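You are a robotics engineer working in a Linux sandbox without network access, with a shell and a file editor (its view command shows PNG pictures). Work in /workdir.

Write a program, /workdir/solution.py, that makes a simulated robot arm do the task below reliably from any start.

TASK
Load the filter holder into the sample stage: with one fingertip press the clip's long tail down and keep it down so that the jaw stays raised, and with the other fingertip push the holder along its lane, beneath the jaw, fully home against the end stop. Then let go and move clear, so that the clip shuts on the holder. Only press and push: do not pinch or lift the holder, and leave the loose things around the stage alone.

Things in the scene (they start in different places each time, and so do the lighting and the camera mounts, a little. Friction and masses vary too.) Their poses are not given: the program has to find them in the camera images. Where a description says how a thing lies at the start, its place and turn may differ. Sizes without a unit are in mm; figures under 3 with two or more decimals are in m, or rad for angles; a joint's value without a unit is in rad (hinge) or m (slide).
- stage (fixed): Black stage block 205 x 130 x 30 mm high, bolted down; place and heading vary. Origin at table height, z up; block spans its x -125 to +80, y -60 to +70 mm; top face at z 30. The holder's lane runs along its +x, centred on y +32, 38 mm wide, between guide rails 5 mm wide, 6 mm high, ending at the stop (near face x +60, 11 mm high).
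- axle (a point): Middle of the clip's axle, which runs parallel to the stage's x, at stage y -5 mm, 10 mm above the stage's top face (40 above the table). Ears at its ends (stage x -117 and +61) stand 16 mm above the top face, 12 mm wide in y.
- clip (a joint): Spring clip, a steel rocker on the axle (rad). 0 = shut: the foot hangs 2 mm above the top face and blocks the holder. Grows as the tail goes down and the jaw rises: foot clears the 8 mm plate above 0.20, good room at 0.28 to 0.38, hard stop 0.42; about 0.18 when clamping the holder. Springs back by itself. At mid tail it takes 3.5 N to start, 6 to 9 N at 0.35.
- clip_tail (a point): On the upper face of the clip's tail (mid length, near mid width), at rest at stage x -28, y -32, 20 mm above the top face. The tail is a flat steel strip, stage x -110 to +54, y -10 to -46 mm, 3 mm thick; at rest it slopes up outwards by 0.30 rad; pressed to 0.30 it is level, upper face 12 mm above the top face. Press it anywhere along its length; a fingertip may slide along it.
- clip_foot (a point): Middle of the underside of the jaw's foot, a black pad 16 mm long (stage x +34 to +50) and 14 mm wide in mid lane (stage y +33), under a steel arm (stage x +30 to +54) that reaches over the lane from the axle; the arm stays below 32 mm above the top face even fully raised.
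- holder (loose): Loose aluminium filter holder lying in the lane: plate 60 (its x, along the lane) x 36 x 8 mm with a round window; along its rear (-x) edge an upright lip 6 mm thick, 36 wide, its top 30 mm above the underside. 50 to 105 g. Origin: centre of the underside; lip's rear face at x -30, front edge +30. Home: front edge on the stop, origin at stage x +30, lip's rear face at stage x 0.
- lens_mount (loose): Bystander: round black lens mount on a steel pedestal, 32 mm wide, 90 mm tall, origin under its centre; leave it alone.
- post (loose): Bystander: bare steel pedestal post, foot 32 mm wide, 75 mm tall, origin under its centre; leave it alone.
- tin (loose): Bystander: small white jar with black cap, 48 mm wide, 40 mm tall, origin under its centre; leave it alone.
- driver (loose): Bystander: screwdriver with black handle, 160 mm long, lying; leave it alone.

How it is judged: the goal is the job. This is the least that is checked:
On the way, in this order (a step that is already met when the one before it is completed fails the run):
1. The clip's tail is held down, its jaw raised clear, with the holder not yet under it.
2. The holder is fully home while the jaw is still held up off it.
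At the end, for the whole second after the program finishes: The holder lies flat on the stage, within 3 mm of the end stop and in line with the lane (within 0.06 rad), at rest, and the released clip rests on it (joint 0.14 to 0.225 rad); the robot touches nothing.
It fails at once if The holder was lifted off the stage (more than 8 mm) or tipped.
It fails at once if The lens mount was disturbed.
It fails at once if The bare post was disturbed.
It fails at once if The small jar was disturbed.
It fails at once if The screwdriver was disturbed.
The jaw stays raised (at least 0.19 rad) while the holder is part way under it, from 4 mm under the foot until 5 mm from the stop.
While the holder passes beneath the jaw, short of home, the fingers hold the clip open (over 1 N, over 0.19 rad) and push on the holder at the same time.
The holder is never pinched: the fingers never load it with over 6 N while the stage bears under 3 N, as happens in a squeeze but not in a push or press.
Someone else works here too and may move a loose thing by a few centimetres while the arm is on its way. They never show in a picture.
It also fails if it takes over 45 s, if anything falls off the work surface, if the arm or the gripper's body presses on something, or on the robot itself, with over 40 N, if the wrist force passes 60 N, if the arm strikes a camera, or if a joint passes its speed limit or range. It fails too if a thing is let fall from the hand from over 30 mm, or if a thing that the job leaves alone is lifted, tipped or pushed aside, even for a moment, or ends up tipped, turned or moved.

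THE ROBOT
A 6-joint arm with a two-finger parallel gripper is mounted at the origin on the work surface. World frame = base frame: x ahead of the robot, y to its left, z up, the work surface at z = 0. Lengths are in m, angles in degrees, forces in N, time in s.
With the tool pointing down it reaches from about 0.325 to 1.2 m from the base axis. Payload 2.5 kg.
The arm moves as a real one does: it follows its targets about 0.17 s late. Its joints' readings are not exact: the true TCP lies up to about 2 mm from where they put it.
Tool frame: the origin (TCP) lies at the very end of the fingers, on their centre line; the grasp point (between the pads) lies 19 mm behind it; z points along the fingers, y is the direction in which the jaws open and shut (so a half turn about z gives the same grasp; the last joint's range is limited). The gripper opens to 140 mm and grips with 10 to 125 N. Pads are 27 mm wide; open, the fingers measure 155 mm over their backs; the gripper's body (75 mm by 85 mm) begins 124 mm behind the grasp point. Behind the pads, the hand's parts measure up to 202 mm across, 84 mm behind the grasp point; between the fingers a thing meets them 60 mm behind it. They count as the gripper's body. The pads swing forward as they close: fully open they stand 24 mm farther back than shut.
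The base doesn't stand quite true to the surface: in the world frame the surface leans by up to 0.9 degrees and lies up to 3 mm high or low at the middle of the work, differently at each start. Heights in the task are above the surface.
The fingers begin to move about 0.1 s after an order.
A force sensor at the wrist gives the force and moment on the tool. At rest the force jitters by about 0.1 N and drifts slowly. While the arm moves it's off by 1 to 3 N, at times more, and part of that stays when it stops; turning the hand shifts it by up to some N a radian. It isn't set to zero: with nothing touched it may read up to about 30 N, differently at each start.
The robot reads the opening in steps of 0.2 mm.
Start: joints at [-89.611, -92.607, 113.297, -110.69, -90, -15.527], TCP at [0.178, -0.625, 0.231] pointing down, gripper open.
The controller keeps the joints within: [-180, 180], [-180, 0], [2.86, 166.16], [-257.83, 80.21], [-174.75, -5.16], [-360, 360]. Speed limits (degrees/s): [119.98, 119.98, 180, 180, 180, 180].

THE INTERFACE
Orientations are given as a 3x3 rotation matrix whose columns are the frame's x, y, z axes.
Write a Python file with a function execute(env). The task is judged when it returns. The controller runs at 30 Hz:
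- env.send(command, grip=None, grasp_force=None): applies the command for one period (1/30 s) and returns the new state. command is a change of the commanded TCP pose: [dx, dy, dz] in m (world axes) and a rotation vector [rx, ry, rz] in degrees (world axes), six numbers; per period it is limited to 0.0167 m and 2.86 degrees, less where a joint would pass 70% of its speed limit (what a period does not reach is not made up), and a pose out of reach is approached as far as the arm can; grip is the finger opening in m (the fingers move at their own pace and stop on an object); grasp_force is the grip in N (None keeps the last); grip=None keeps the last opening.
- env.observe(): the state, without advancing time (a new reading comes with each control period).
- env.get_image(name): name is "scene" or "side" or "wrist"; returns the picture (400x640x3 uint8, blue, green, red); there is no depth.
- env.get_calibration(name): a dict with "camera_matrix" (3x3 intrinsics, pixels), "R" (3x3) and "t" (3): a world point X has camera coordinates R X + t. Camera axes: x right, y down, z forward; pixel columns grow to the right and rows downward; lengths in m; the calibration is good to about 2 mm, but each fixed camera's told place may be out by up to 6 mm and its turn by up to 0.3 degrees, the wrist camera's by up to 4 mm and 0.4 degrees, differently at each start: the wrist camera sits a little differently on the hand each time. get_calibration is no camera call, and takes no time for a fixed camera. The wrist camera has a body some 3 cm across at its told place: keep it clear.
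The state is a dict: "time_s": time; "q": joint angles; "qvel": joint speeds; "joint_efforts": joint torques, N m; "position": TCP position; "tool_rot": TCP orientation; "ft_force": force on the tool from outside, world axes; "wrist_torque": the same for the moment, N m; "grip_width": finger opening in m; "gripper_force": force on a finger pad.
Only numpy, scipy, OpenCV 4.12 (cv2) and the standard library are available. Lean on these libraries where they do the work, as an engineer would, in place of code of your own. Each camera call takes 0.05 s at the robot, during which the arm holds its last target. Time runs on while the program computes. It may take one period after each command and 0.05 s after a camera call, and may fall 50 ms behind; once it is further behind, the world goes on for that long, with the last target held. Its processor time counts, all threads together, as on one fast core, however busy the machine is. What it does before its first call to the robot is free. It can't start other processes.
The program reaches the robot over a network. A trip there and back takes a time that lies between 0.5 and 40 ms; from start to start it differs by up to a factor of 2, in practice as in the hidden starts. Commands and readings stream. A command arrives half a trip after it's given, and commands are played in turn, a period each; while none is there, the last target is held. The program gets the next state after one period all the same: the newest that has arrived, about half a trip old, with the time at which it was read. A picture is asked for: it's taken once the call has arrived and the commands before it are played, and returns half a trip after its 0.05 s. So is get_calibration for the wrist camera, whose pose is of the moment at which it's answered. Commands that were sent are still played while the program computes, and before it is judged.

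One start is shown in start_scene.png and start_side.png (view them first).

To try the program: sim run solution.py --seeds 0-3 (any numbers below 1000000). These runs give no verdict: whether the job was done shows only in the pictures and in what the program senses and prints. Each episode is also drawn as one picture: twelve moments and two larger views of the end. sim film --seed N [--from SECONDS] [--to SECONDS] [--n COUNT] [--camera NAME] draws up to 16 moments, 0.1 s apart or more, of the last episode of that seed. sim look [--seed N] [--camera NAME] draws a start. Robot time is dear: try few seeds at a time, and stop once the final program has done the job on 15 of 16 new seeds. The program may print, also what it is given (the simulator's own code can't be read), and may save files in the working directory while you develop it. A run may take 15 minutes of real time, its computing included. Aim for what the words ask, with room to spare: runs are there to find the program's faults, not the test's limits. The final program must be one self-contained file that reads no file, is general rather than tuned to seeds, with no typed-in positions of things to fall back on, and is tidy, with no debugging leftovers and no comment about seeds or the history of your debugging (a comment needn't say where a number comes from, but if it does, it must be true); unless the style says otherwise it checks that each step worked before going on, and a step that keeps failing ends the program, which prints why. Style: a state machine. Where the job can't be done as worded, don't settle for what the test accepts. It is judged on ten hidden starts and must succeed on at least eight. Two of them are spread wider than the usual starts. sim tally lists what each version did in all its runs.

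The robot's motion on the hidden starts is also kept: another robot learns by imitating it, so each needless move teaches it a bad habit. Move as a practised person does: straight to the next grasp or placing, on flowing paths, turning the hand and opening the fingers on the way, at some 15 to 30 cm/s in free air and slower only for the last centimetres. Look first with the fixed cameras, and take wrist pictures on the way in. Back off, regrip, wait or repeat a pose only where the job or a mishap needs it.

View /workdir/start_scene.png

View /workdir/start_side.png

```bash
cd /workdir; ls -la; sim --help; sim run --help; sim look --help; sim film --help; nproc; python -V
```

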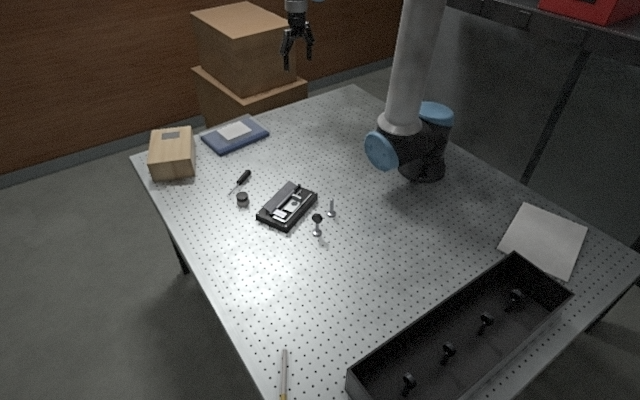

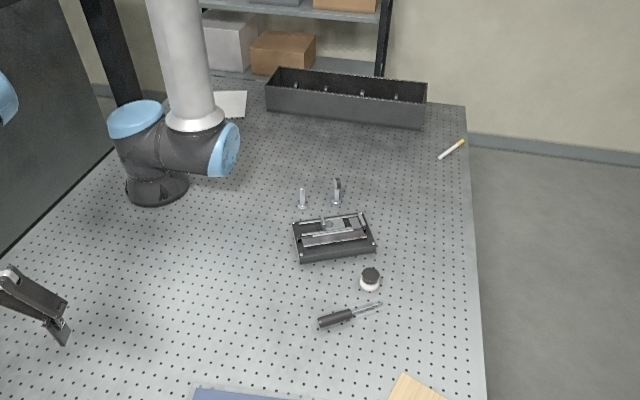

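```text
total 720
drwxr-xr-x  3 agent agent   4096 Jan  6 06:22 .
drwxr-xr-x 23 root  root    4096 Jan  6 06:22 ..
drwxr-xr-x  2 agent agent   4096 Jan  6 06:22 pics
-rw-r--r--  1 agent agent 383599 Jan  1  1970 start_scene.png
-rw-r--r--  1 agent agent 337102 Jan  1  1970 start_side.png
usage: sim [-h] {run,look,film,tally} ...

positional arguments:
  {run,look,film,tally}

options:
  -h, --help            show this help message and exit
usage: sim run [-h] [--seeds SEEDS] [--film] program

positional arguments:
  program

options:
  -h, --help     show this help message and exit
  --seeds SEEDS
  --film
usage: sim look [-h] [--seed SEED] [--camera CAMERA]

options:
  -h, --help       show this help message and exit
  --seed SEED
  --camera CAMERA
usage: sim film [-h] [--seed SEED] [--from START] [--to STOP] [--n N]
                [--camera CAMERA]

options:
  -h, --help       show this help message and exit
  --seed SEED
  --from START
  --to STOP
  --n N
  --camera CAMERA
4
Python 3.13.15
```

```bash
cd /workdir; mkdir -p dev data; cat > dev/grab.py <<'E'
import numpy as np, cv2, pickle, time, os
def execute(env):
    s=env.observe(); d={'s':s}
    for n in ('scene','side','wrist'):
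        d[n]=(env.get_image(n),env.get_calibration(n))
    k=len([f for f in os.listdir('data') if f.startswith('g_')])
    pickle.dump(d,open('data/g_%d_%d.pkl'%(k,int(time.time()*1000)%100000),'wb'))
    np.set_printoptions(precision=4,suppress=True)
    print(s)
    for n in ('scene','side','wrist'):
        c=d[n][1]; print(n,c, -np.array(c['R']).T@np.array(c['t']))
E
sim run dev/grab.py --seeds 0; ls data pics; sim look --seed 1; sim look --seed 1 --camera wrist
```

```text
seed 0: ran (1.53 s)
  peaks (forces smoothed over 0.04 s; joint_speed as a share of its limit): {'wrist_N': 0.03, 'joint_speed': 0.0}
  printed:
    {'time_s': 0.0, 'q': array([ -89.6118,  -92.6078,  113.2989, -110.6893,  -90.0003,  -15.5303]), 'qvel': array([ 0.0431, -0.0279, -0.089 , -0.062 , -0.0687, -0.0142]), 'joint_efforts': array([ -0.2417, -39.4399, -44.8514,  -4.302 ,  -0.0124,   0.0084]), 'position': array([ 0.1782, -0.6251,  0.2312]), 'tool_rot': array([[ 0.2743, -0.9617, -0.    ],
           [-0.9617, -0.2743,  0.    ],
           [-0.    , -0.    , -1.    ]]), 'ft_force': array([  3.8982,   7.5762, -12.6955]), 'wrist_torque': array([ 0.2592, -0.013 ,  0.0726]), 'gripper_force': 0.0, 'grip_width': 0.13991900000000002}
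    scene {'camera_matrix': array([[385.9937,   0.    , 315.1873],
           [  0.    , 385.9937, 201.1619],
           [  0.    ,   0.    ,   1.    ]]), 'R': array([[-0.8455,  0.5338,  0.013 ],
           [ 0.3672,  0.5988, -0.7118],
           [-0.3877, -0.597 , -0.7023]]), 't': array([ 0.4262, -0.1345,  1.5643])} [1.0162 0.787  0.9974]
    side {'camera_matrix': array([[411.2066,   0.    , 321.3499],
           [  0.    , 411.2066, 195.1942],
           [  0.    ,   0.    ,   1.    ]]), 'R': array([[ 0.9713,  0.2375,  0.0085],
           [ 0.1654, -0.6498, -0.7419],
           [-0.1707,  0.7221, -0.6704]]), 't': array([-0.4917, -0.0572,  1.2873])} [ 0.7068 -0.8499  0.8249]
    wrist {'camera_matrix': array([[301.5602,   0.    , 322.8468],
           [  0.    , 301.5602, 196.853 ],
           [  0.    ,   0.    ,   1.    ]]), 'R': array([[-0.9618, -0.2737,  0.0008],
           [-0.2648,  0.9311,  0.2508],
           [-0.0694,  0.241 , -0.968 ]]), 't': array([0.0034, 0.5971, 0.6256])} [ 0.2048 -0.7058  0.4558]
1 run
data:
g_0_92439.pkl

pics:
picture: /workdir/pics/look_1.png
picture: /workdir/pics/look_2.png
```

View /workdir/pics/look_1.png

View /workdir/pics/look_2.png

```bash
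cd /workdir; python -c "
import cv2,numpy as np
a=cv2.imread('start_scene.png')[160:250,220:360];b=cv2.imread('start_side.png')[180:290,270:410]
cv2.imwrite('pics/z.png',np.vstack([cv2.resize(x,None,fx=7,fy=7,interpolation=cv2.INTER_CUBIC) for x in (a,b)]))"; sim tally
```

View /workdir/pics/z.png

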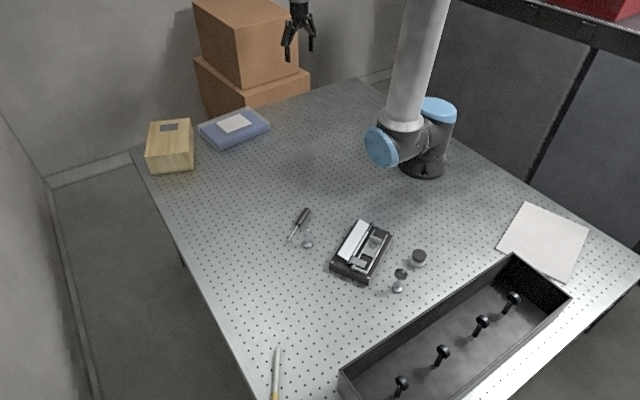

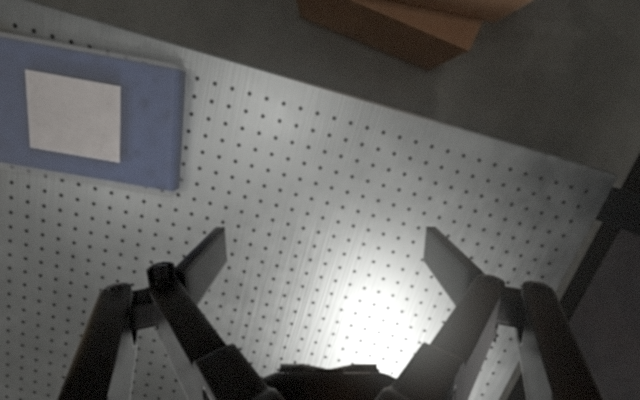

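```text
version 1, dev/grab.py: 1 runs, on seeds 0; peak wrist force 0 N, highest fall 0 mm, largest shift of a thing to be left alone 0 mm
The program as it stands hasn't run.
```

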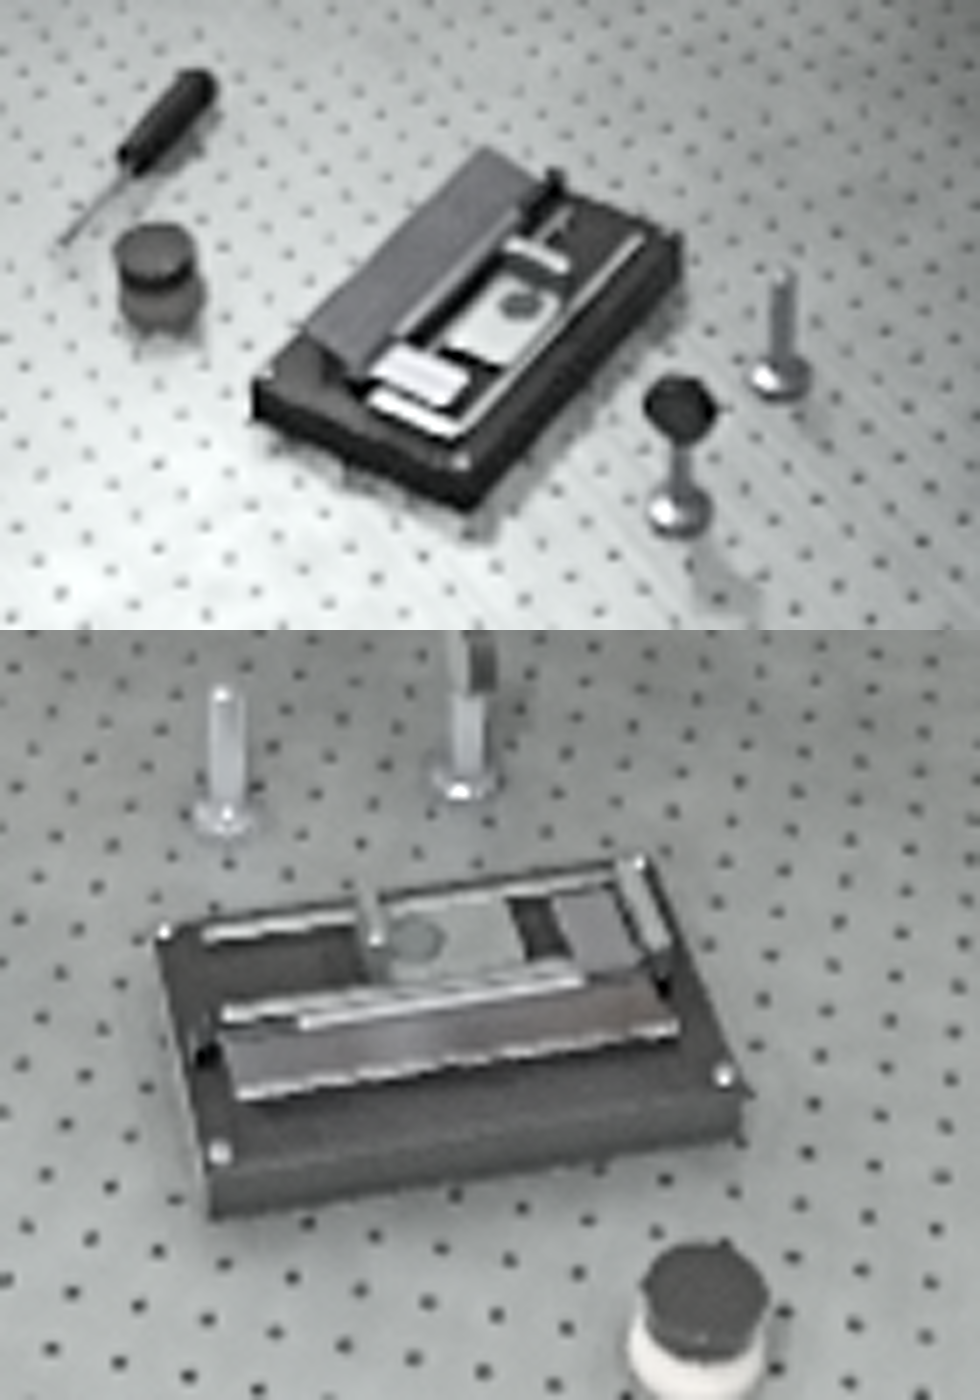

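```bash
cd /workdir; sed -i '/print/d;/for n in.*$/{x;s/^/x/;/xx/{x;d};x}' dev/grab.py; cat dev/grab.py; sim run dev/grab.py --seeds 1-11 | tail -5; ls data; cat > dev/mont.py <<'E'
import pickle,glob,cv2,numpy as np
F=sorted(glob.glob('data/g_*'))
D=[pickle.load(open(f,'rb')) for f in F]
for n in ('scene','side'):
    I=[d[n][0] for d in D]
    cv2.imwrite('pics/m_%s.png'%n,np.vstack([np.hstack(I[i:i+3]) for i in range(0,12,3)]))
np.set_printoptions(precision=4,suppress=True)
for d in D:
    s=d['s'];c=d['wrist'][1];R=c['R'];C=-R.T@c['t']
    print(s['tool_rot'].T@(C-s['position']),(R@s['tool_rot']).ravel(),c['camera_matrix'][[0,0,1],[0,2,2]])
E
python dev/mont.py
```

View /workdir/pics/m_scene.png

View /workdir/pics/m_side.png

```text
import numpy as np, cv2, pickle, time, os
def execute(env):
    s=env.observe(); d={'s':s}
    for n in ('scene','side','wrist'):
        d[n]=(env.get_image(n),env.get_calibration(n))
    k=len([f for f in os.listdir('data') if f.startswith('g_')])
    pickle.dump(d,open('data/g_%d_%d.pkl'%(k,int(time.time()*1000)%100000),'wb'))
seed 10: ran (1.59 s)
  peaks (forces smoothed over 0.04 s; joint_speed as a share of its limit): {'wrist_N': 0.03, 'joint_speed': 0.0}
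seed 11: ran (1.53 s)
  peaks (forces smoothed over 0.04 s; joint_speed as a share of its limit): {'wrist_N': 0.03, 'joint_speed': 0.0}
11 run
g_0_92439.pkl
g_10_1164.pkl
g_11_1294.pkl
g_1_86562.pkl
g_2_87505.pkl
g_3_87509.pkl
g_4_87642.pkl
g_5_93900.pkl
g_6_94453.pkl
g_7_94587.pkl
g_8_95063.pkl
g_9_1050.pkl
[ 0.0849 -0.0034 -0.2247] [-0.0006  1.     -0.0008 -0.9681 -0.0008 -0.2507 -0.2507  0.0007  0.9681] [301.5602 322.8468 196.853 ]
[ 0.0849 -0.0034 -0.2247] [-0.0006  1.     -0.0009 -0.9681 -0.0008 -0.2507 -0.2507  0.0007  0.9681] [301.5602 322.8468 196.853 ]
[ 0.0849 -0.0033 -0.2246] [-0.0005  1.     -0.0008 -0.968  -0.0007 -0.2509 -0.2509  0.0007  0.968 ] [301.5602 322.8468 196.853 ]
[ 0.0849 -0.0034 -0.2246] [-0.0005  1.     -0.0008 -0.968  -0.0007 -0.2508 -0.2508  0.0007  0.968 ] [301.5602 322.8468 196.853 ]
[ 0.0849 -0.0034 -0.2246] [-0.0006  1.     -0.0009 -0.968  -0.0008 -0.2508 -0.2508  0.0007  0.968 ] [301.5602 322.8468 196.853 ]
[ 0.0849 -0.0033 -0.2247] [-0.0005  1.     -0.0008 -0.9681 -0.0007 -0.2507 -0.2507  0.0007  0.9681] [301.5602 322.8468 196.853 ]
[ 0.0849 -0.0034 -0.2247] [-0.0006  1.     -0.0009 -0.9681 -0.0007 -0.2507 -0.2507  0.0007  0.9681] [301.5602 322.8468 196.853 ]
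[ 0.0849 -0.0034 -0.2246] [-0.0005  1.     -0.0008 -0.968  -0.0007 -0.2508 -0.2508  0.0006  0.968 ] [301.5602 322.8468 196.853 ]
[ 0.0849 -0.0034 -0.2246] [-0.0005  1.     -0.0008 -0.968  -0.0007 -0.2508 -0.2508  0.0007  0.968 ] [301.5602 322.8468 196.853 ]
[ 0.0849 -0.0033 -0.2246] [-0.0006  1.     -0.0008 -0.968  -0.0008 -0.2508 -0.2508  0.0007  0.968 ] [301.5602 322.8468 196.853 ]
[ 0.0849 -0.0034 -0.2246] [-0.0005  1.     -0.0009 -0.968  -0.0007 -0.2508 -0.2508  0.0007  0.968 ] [301.5602 322.8468 196.853 ]
[ 0.085  -0.0033 -0.2247] [-0.0006  1.     -0.0008 -0.9681 -0.0007 -0.2507 -0.2507  0.0007  0.9681] [301.5602 322.8468 196.853 ]
```

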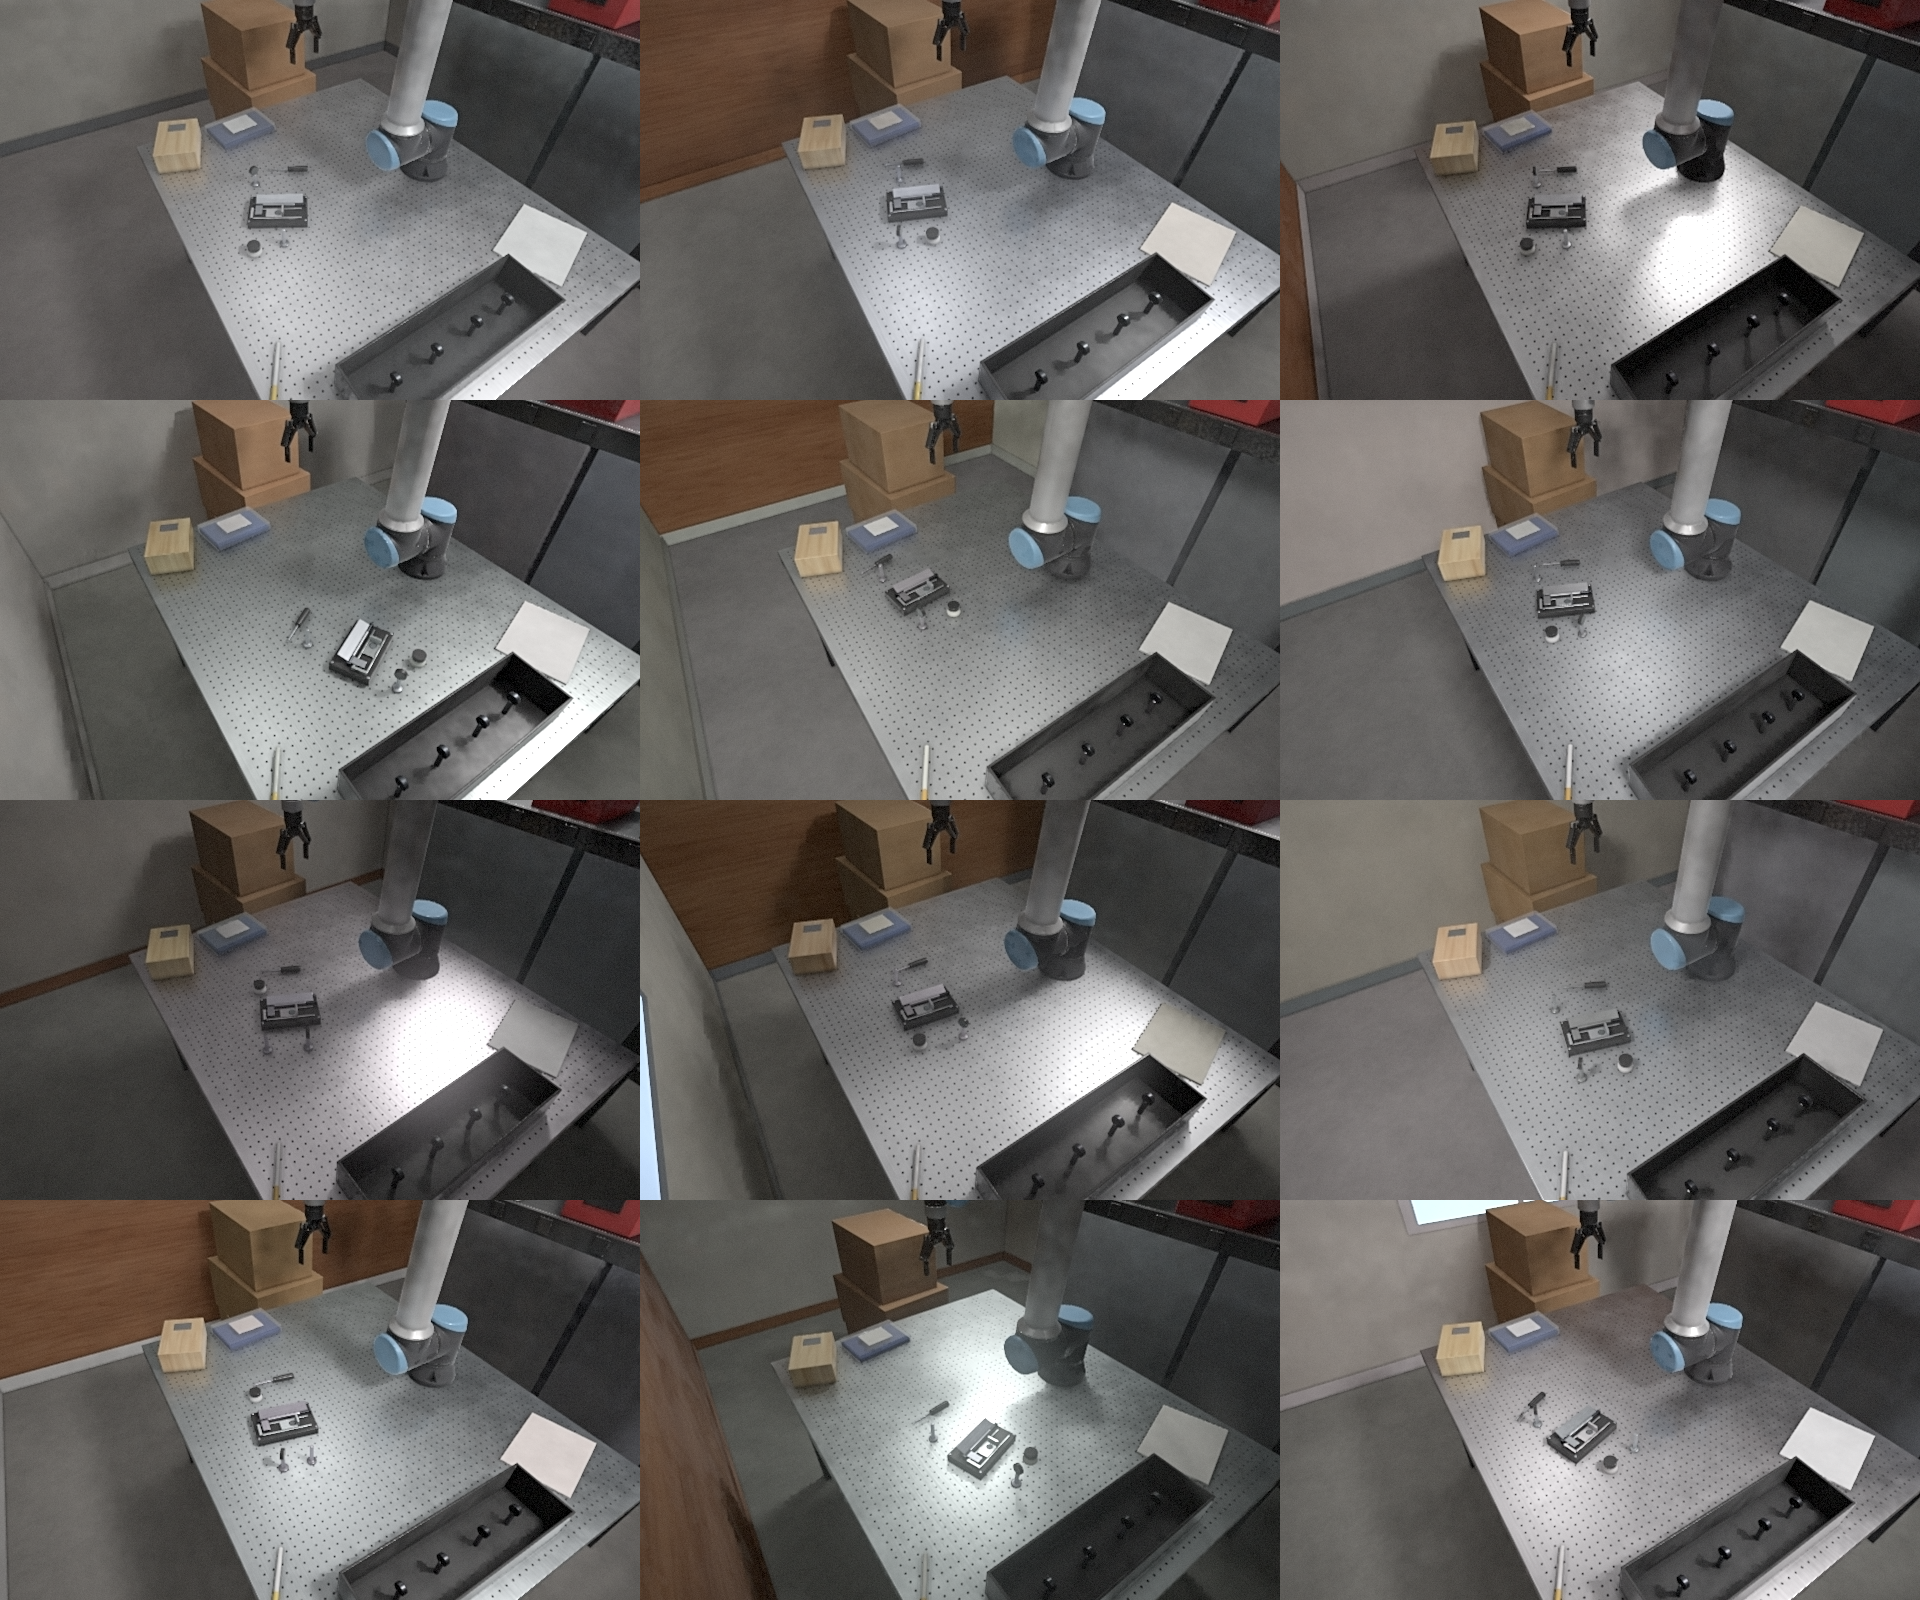

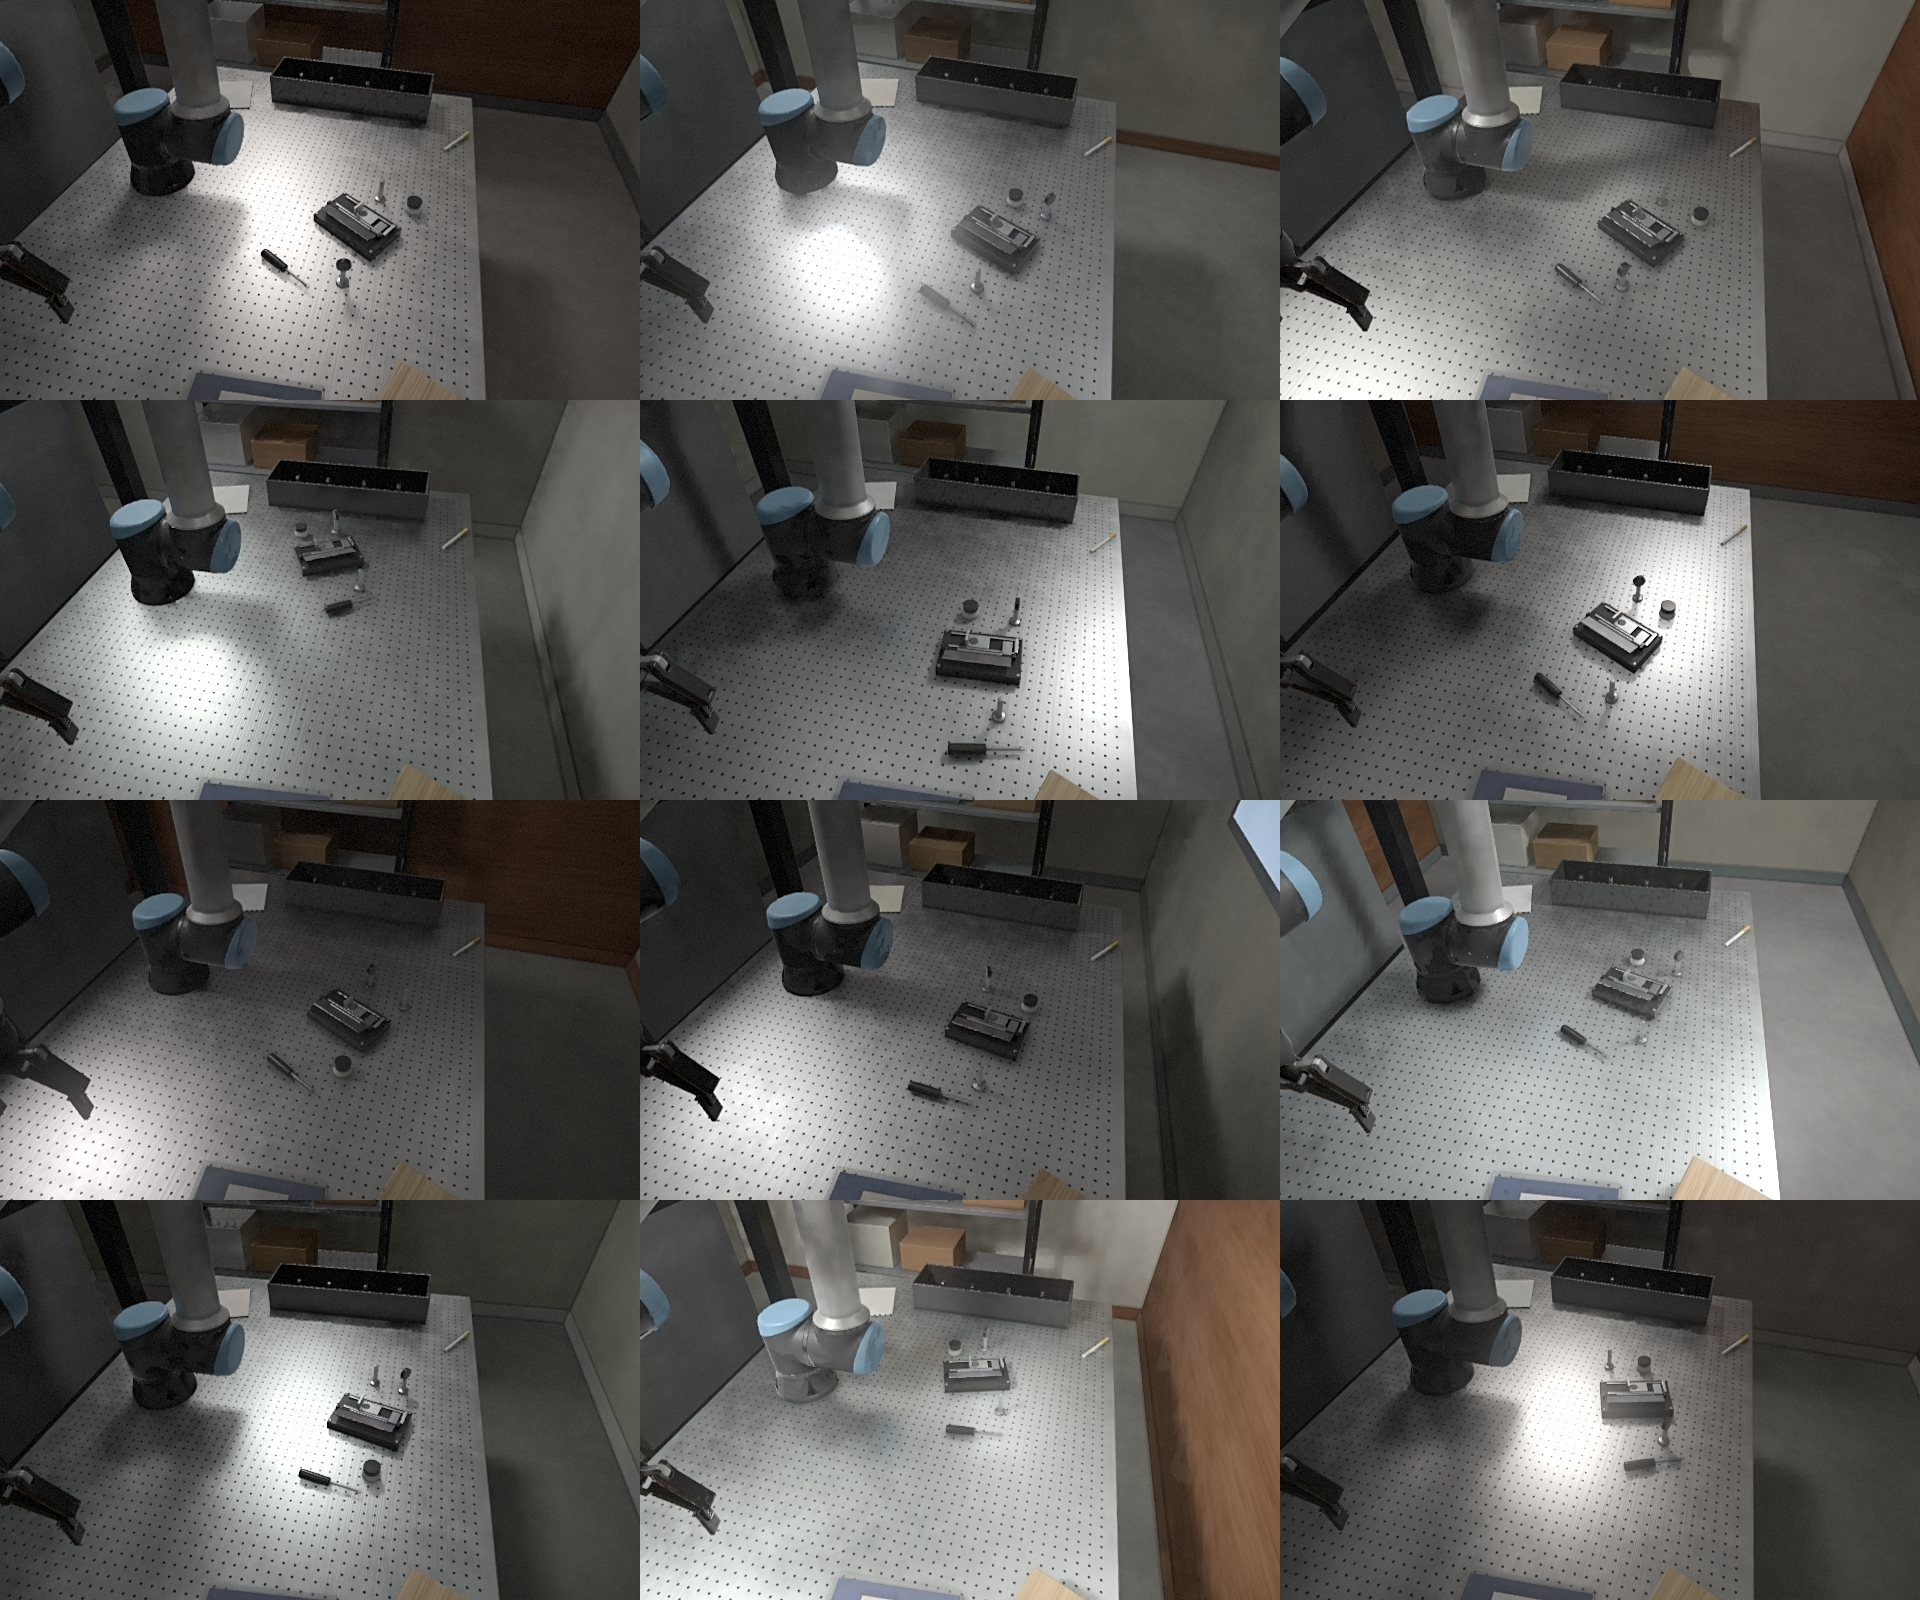

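```bash
cd /workdir; cat > dev/coarse.py <<'E'
import numpy as np, cv2
def plan(img,cal,z,x0,y0,nx,ny,res):
    P=cal['camera_matrix']@np.c_[cal['R'],cal['t']]
    H=P@np.array([[res,0,x0],[0,res,y0],[0,0,z],[0,0,1]])
    return cv2.warpPerspective(img,H,(nx,ny),flags=cv2.INTER_LINEAR|cv2.WARP_INVERSE_MAP,borderMode=cv2.BORDER_REPLICATE)
def coarse(views):
    res=.005;x0,y0,nx,ny=.15,-.65,190,260
    Ps=[plan(np.log(cv2.GaussianBlur(cv2.cvtColor(i,cv2.COLOR_BGR2GRAY).astype(np.float32),(0,0),.8)+10),c,.03,x0,y0,nx,ny,res) for i,c in views]
    n=31; g=np.arange(-n,n+1)*res*1000; X,Y=np.meshgrid(g,g)
    out=[]
    for a in np.radians(np.arange(0,360,6)):
        x=np.cos(a)*X+np.sin(a)*Y-22.5;y=-np.sin(a)*X+np.cos(a)*Y+5
        box=lambda a,b,c,d:(x>a)&(x<b)&(y>c)&(y<d)
        blk=box(-125,80,-60,70);ring=box(-150,105,-85,95)&~blk
        metal=box(-110,54,-44,-8)|box(-50,66,8,56)
        T=np.zeros_like(X);T[ring]=1;T[metal]=.6;m=blk|ring
        T=np.where(m,T-T[m].mean(),0).astype(np.float32)
        S=np.minimum(*[cv2.matchTemplate(p,T,cv2.TM_CCOEFF_NORMED) for p in Ps])
        _,v,_,l=cv2.minMaxLoc(S)
        c=np.array([x0+(l[0]+n)*res,y0+(l[1]+n)*res])+np.array([[np.cos(a),-np.sin(a)],[np.sin(a),np.cos(a)]])@[.0225,-.005]
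        out.append((v,c[0],c[1],a))
    return sorted(out,reverse=True),Ps
if __name__=='__main__':
    import glob,pickle,time
    ims=[]
    for f in sorted(glob.glob('data/g_*')):
        d=pickle.load(open(f,'rb'));t=time.process_time()
        o,Ps=coarse([d['scene'],d['side']]);t=time.process_time()-t
        b=o[0]; alt=[q for q in o if np.cos(q[3]-b[3])<.8][0]
        print(np.round(b,3),round(np.degrees(b[3])),np.round(alt,3),round(t,3))
E
python dev/coarse.py
```

```text
[ 0.243  0.63  -0.097  5.655] 324 [ 0.224  0.612 -0.051  2.409] 0.221
[ 0.223  0.621 -0.076  2.723] 156 [ 0.212  0.655 -0.107  5.969] 0.19
[ 0.21   0.603 -0.049  2.618] 150 [ 0.209  0.632 -0.086  5.76 ] 0.187
[0.233 0.56  0.253 1.78 ] 102 [0.189 0.521 0.181 4.294] 0.181
[ 0.189  0.607 -0.18   0.   ] 0 [ 0.182  0.517 -0.43   3.56 ] 0.185
[0.182 0.575 0.011 1.361] 78 [ 0.156  0.609 -0.139  5.864] 0.167
[ 0.182  0.362 -0.272  3.456] 198 [ 0.181  0.558 -0.024  2.618] 0.168
[ 0.281  0.612 -0.067  6.178] 354 [ 0.254  0.568 -0.053  3.037] 0.173
[ 0.215  0.386 -0.209  4.294] 246 [ 0.21   0.497 -0.206  5.76 ] 0.183
[ 0.215  0.622 -0.032  3.246] 186 [ 0.208  0.662 -0.042  6.178] 0.188
[0.231 0.533 0.162 0.314] 18 [0.205 0.492 0.155 3.351] 0.175
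[0.19  0.587 0.053 3.246] 186 [0.178 0.697 0.012 4.817] 0.18
```

```bash
cd /workdir; cat > dev/c2.py <<'E'
import numpy as np, cv2,glob,pickle,time
from coarse import plan
res=.005;x0,y0,nx,ny=.15,-.65,190,260
ims=[]
for f in sorted(glob.glob('data/g_*')):
    d=pickle.load(open(f,'rb'));t=time.process_time()
    D=[]
    for i,c in (d['scene'],d['side']):
        g=cv2.medianBlur(cv2.cvtColor(i,cv2.COLOR_BGR2GRAY),3)
        p=plan(g,c,.02,x0,y0,nx,ny,res)
        bg=cv2.medianBlur(p,61).astype(np.float32)
        p=cv2.morphologyEx(p,cv2.MORPH_OPEN,cv2.getStructuringElement(cv2.MORPH_ELLIPSE,(11,11)))
        D.append(np.clip(np.log((bg+10)/(p+10.)),0,1))
    S=np.minimum(*D).astype(np.float32)
    B=cv2.GaussianBlur(S,(0,0),9)
    _,v,_,l=cv2.minMaxLoc(B)
    print(v,x0+l[0]*res,y0+l[1]*res,time.process_time()-t)
    im=np.hstack(D+[S]);ims.append((im*255).astype(np.uint8))
cv2.imwrite('pics/z.png',np.vstack([np.hstack(ims[i:i+3]) for i in range(0,12,3)]))
E
python dev/c2.py
```

View /workdir/pics/z.png

```text
0.4240036606788635 0.655 -0.07000000000000006 0.039825215000000025
0.3292465806007385 0.6900000000000001 -0.09999999999999998 0.02648511600000003
0.38141104578971863 0.67 -0.08499999999999996 0.02719079499999999
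0.2519669532775879 0.545 0.245 0.026454493999999995
0.39266547560691833 0.64 -0.15500000000000003 0.027168415
0.3646274507045746 0.645 -0.125 0.026608343000000034
0.3611958622932434 0.63 -0.06500000000000006 0.026008684999999976
0.431296169757843 0.65 -0.07000000000000006 0.02623939399999997
0.28739047050476074 0.62 0.050000000000000044 0.02614895500000003
0.47709882259368896 0.6900000000000001 -0.025000000000000022 0.027199844999999945
0.27608397603034973 0.575 0.16000000000000003 0.028019536000000067
0.23510746657848358 0.66 0.07499999999999996 0.026200664999999956
```

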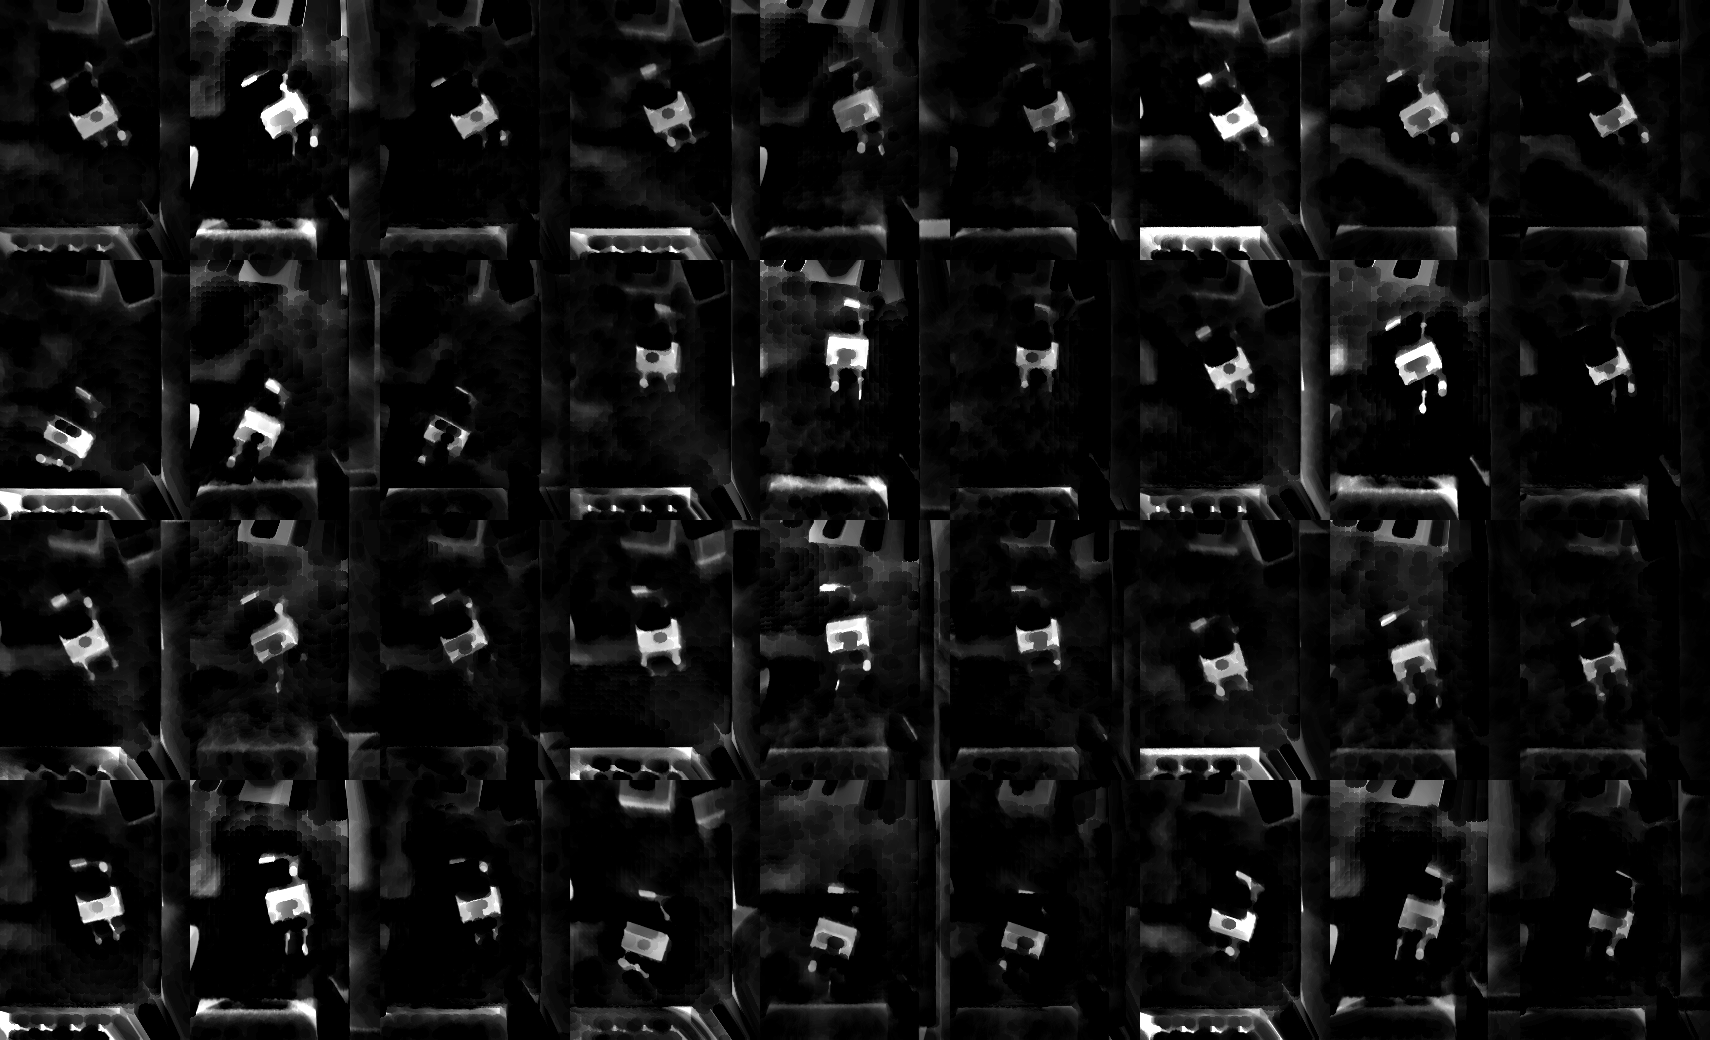

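```bash
cd /workdir; cat > dev/vis.py <<'E'
import numpy as np, cv2, itertools
from scipy.spatial.transform import Rotation
MM=1e-3
def box(x,y,z): return np.array(list(itertools.product(x,y,z)),float)*MM
AXLE=np.array([0,-5,40])*MM
def rocked(c,a): return Rotation.from_rotvec([a,0,0]).apply(c-AXLE)+AXLE
BLOCK=box((-125,80),(-60,70),(0,30))
METAL=[rocked(box((-110,54),(-46,-10),(38.5,41.5)),-.3),box((-105,60),(8,13),(30,36)),box((-105,60),(51,56),(30,36)),box((60,68),(8,56),(30,41)),box((30,54),(0,40),(42,46))]
def pose(x,y,z,a):
    T=np.eye(4);T[:3,:3]=Rotation.from_rotvec([0,0,a]).as_matrix();T[:3,3]=x,y,z;return T
def ap(T,p): return p@T[:3,:3].T+T[:3,3]
def plan(img,cal,z,x0,y0,nx,ny,res):
    P=cal['camera_matrix']@np.c_[cal['R'],cal['t']]
    H=P@np.array([[res,0,x0],[0,res,y0],[0,0,z],[0,0,1]])
    return cv2.warpPerspective(img,H,(nx,ny),flags=cv2.INTER_LINEAR|cv2.WARP_INVERSE_MAP,borderMode=cv2.BORDER_REPLICATE)
def blob(views):
    res=.005;x0,y0,nx,ny=.15,-.65,190,260;D=[]
    for i,c in views:
        p=plan(cv2.medianBlur(cv2.cvtColor(i,cv2.COLOR_BGR2GRAY),3),c,.02,x0,y0,nx,ny,res)
        bg=cv2.medianBlur(p,61).astype(np.float32)
        p=cv2.morphologyEx(p,cv2.MORPH_OPEN,cv2.getStructuringElement(cv2.MORPH_ELLIPSE,(11,11)))
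        D.append(np.clip(np.log((bg+10)/(p+10.)),0,1))
    B=cv2.GaussianBlur(np.minimum(*D).astype(np.float32),(0,0),9)
    l=cv2.minMaxLoc(B)[3]
    return np.array([x0+l[0]*res,y0+l[1]*res])
def coarse(views):
    c=blob(views);res=.003;n=50;m=22;N=n+m
    F=[]
    for i,cal in views:
        L=plan(np.log(cv2.cvtColor(i,cv2.COLOR_BGR2GRAY).astype(np.float32)+10),cal,.03,c[0]-N*res,c[1]-N*res,2*N+1,2*N+1,res)
        L=cv2.GaussianBlur(L,(0,0),1.)
        gx,gy=cv2.Sobel(L,-1,1,0,scale=1/8),cv2.Sobel(L,-1,0,1,scale=1/8)
        k=np.hypot(gx,gy)+.05
        F.append((-(cv2.Sobel(gx/k,-1,1,0,scale=1/8)+cv2.Sobel(gy/k,-1,0,1,scale=1/8)),-cal['R'].T@cal['t']))
    out=[]
    for a in np.radians(np.arange(0,360,4)):
        T=pose(*c,0,a)@pose(.0225,-.005,0,0);S=0
        for f,eye in F:
            t=np.zeros((2*n+1,)*2,np.uint8)
            for b,v in [(BLOCK,255)]+[(b,0) for b in METAL]:
                p=ap(T,b);p=eye+(p-eye)*((.03-eye[2])/(p[:,2:]-eye[2]))
                cv2.fillConvexPoly(t,cv2.convexHull(np.int32(((p[:,:2]-c)/res+n)*16)),v,cv2.LINE_8,4)
            S=S+cv2.matchTemplate(f,t.astype(np.float32)/-255,cv2.TM_CCORR)
        _,v,_,l=cv2.minMaxLoc(S)
        out.append((v,T[0,3]+(l[0]-m)*res,T[1,3]+(l[1]-m)*res,a))
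    return sorted(out,reverse=True)
if __name__=='__main__':
    import glob,pickle,time
    for f in sorted(glob.glob('data/g_*')):
        d=pickle.load(open(f,'rb'));t=time.process_time()
        o=coarse([d['scene'],d['side']]);t=time.process_time()-t
        b=o[0]; alt=[q for q in o if np.cos(q[3]-b[3])<.8][0]
        print(np.round(b,3),round(np.degrees(b[3])),np.round(alt,3),round(t,3))
E
python dev/vis.py
```

```text
[ 4.38692e+02  6.32000e-01 -8.60000e-02  5.72500e+00] 328 [ 2.55918e+02  6.09000e-01 -4.80000e-02  2.58300e+00] 0.514
[ 4.87367e+02  6.52000e-01 -1.11000e-01  5.86400e+00] 336 [ 2.43832e+02  6.20000e-01 -7.30000e-02  2.79300e+00] 0.508
[ 5.19753e+02  6.31000e-01 -9.10000e-02  5.79400e+00] 332 [ 2.89821e+02  6.04000e-01 -4.90000e-02  2.65300e+00] 0.491
[4.80686e+02 5.04000e-01 2.33000e-01 4.89000e-01] 28 [188.967   0.465   0.216   3.56 ] 0.512
[ 4.9151e+02  6.0600e-01 -1.8200e-01  7.0000e-02] 4 [ 2.44939e+02  5.63000e-01 -1.91000e-01  3.21100e+00] 0.494
[ 3.84736e+02  6.06000e-01 -1.43000e-01  5.79400e+00] 332 [ 2.04396e+02  5.67000e-01 -1.25000e-01  2.65300e+00] 0.506
[ 5.01087e+02  5.85000e-01 -6.50000e-02  5.79400e+00] 332 [ 2.97066e+02  5.58000e-01 -2.30000e-02  2.65300e+00] 0.487
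[ 4.85646e+02  6.09000e-01 -8.40000e-02  6.14400e+00] 352 [ 2.52908e+02  5.68000e-01 -5.60000e-02  3.00200e+00] 0.447
[4.60536e+02 5.86000e-01 4.50000e-02 6.00400e+00] 344 [2.26164e+02 5.43000e-01 5.50000e-02 2.86200e+00] 0.445
[ 5.12711e+02  6.60000e-01 -4.10000e-02  6.07400e+00] 348 [ 3.38033e+02  6.18000e-01 -3.30000e-02  2.93200e+00] 0.421
[3.88917e+02 5.38000e-01 1.49000e-01 2.79000e-01] 16 [2.00465e+02 4.95000e-01 1.62000e-01 3.42100e+00] 0.41
[3.78336e+02 6.26000e-01 4.90000e-02 2.79000e-01] 16 [2.40751e+02 5.86000e-01 2.60000e-02 3.42100e+00] 0.409
```

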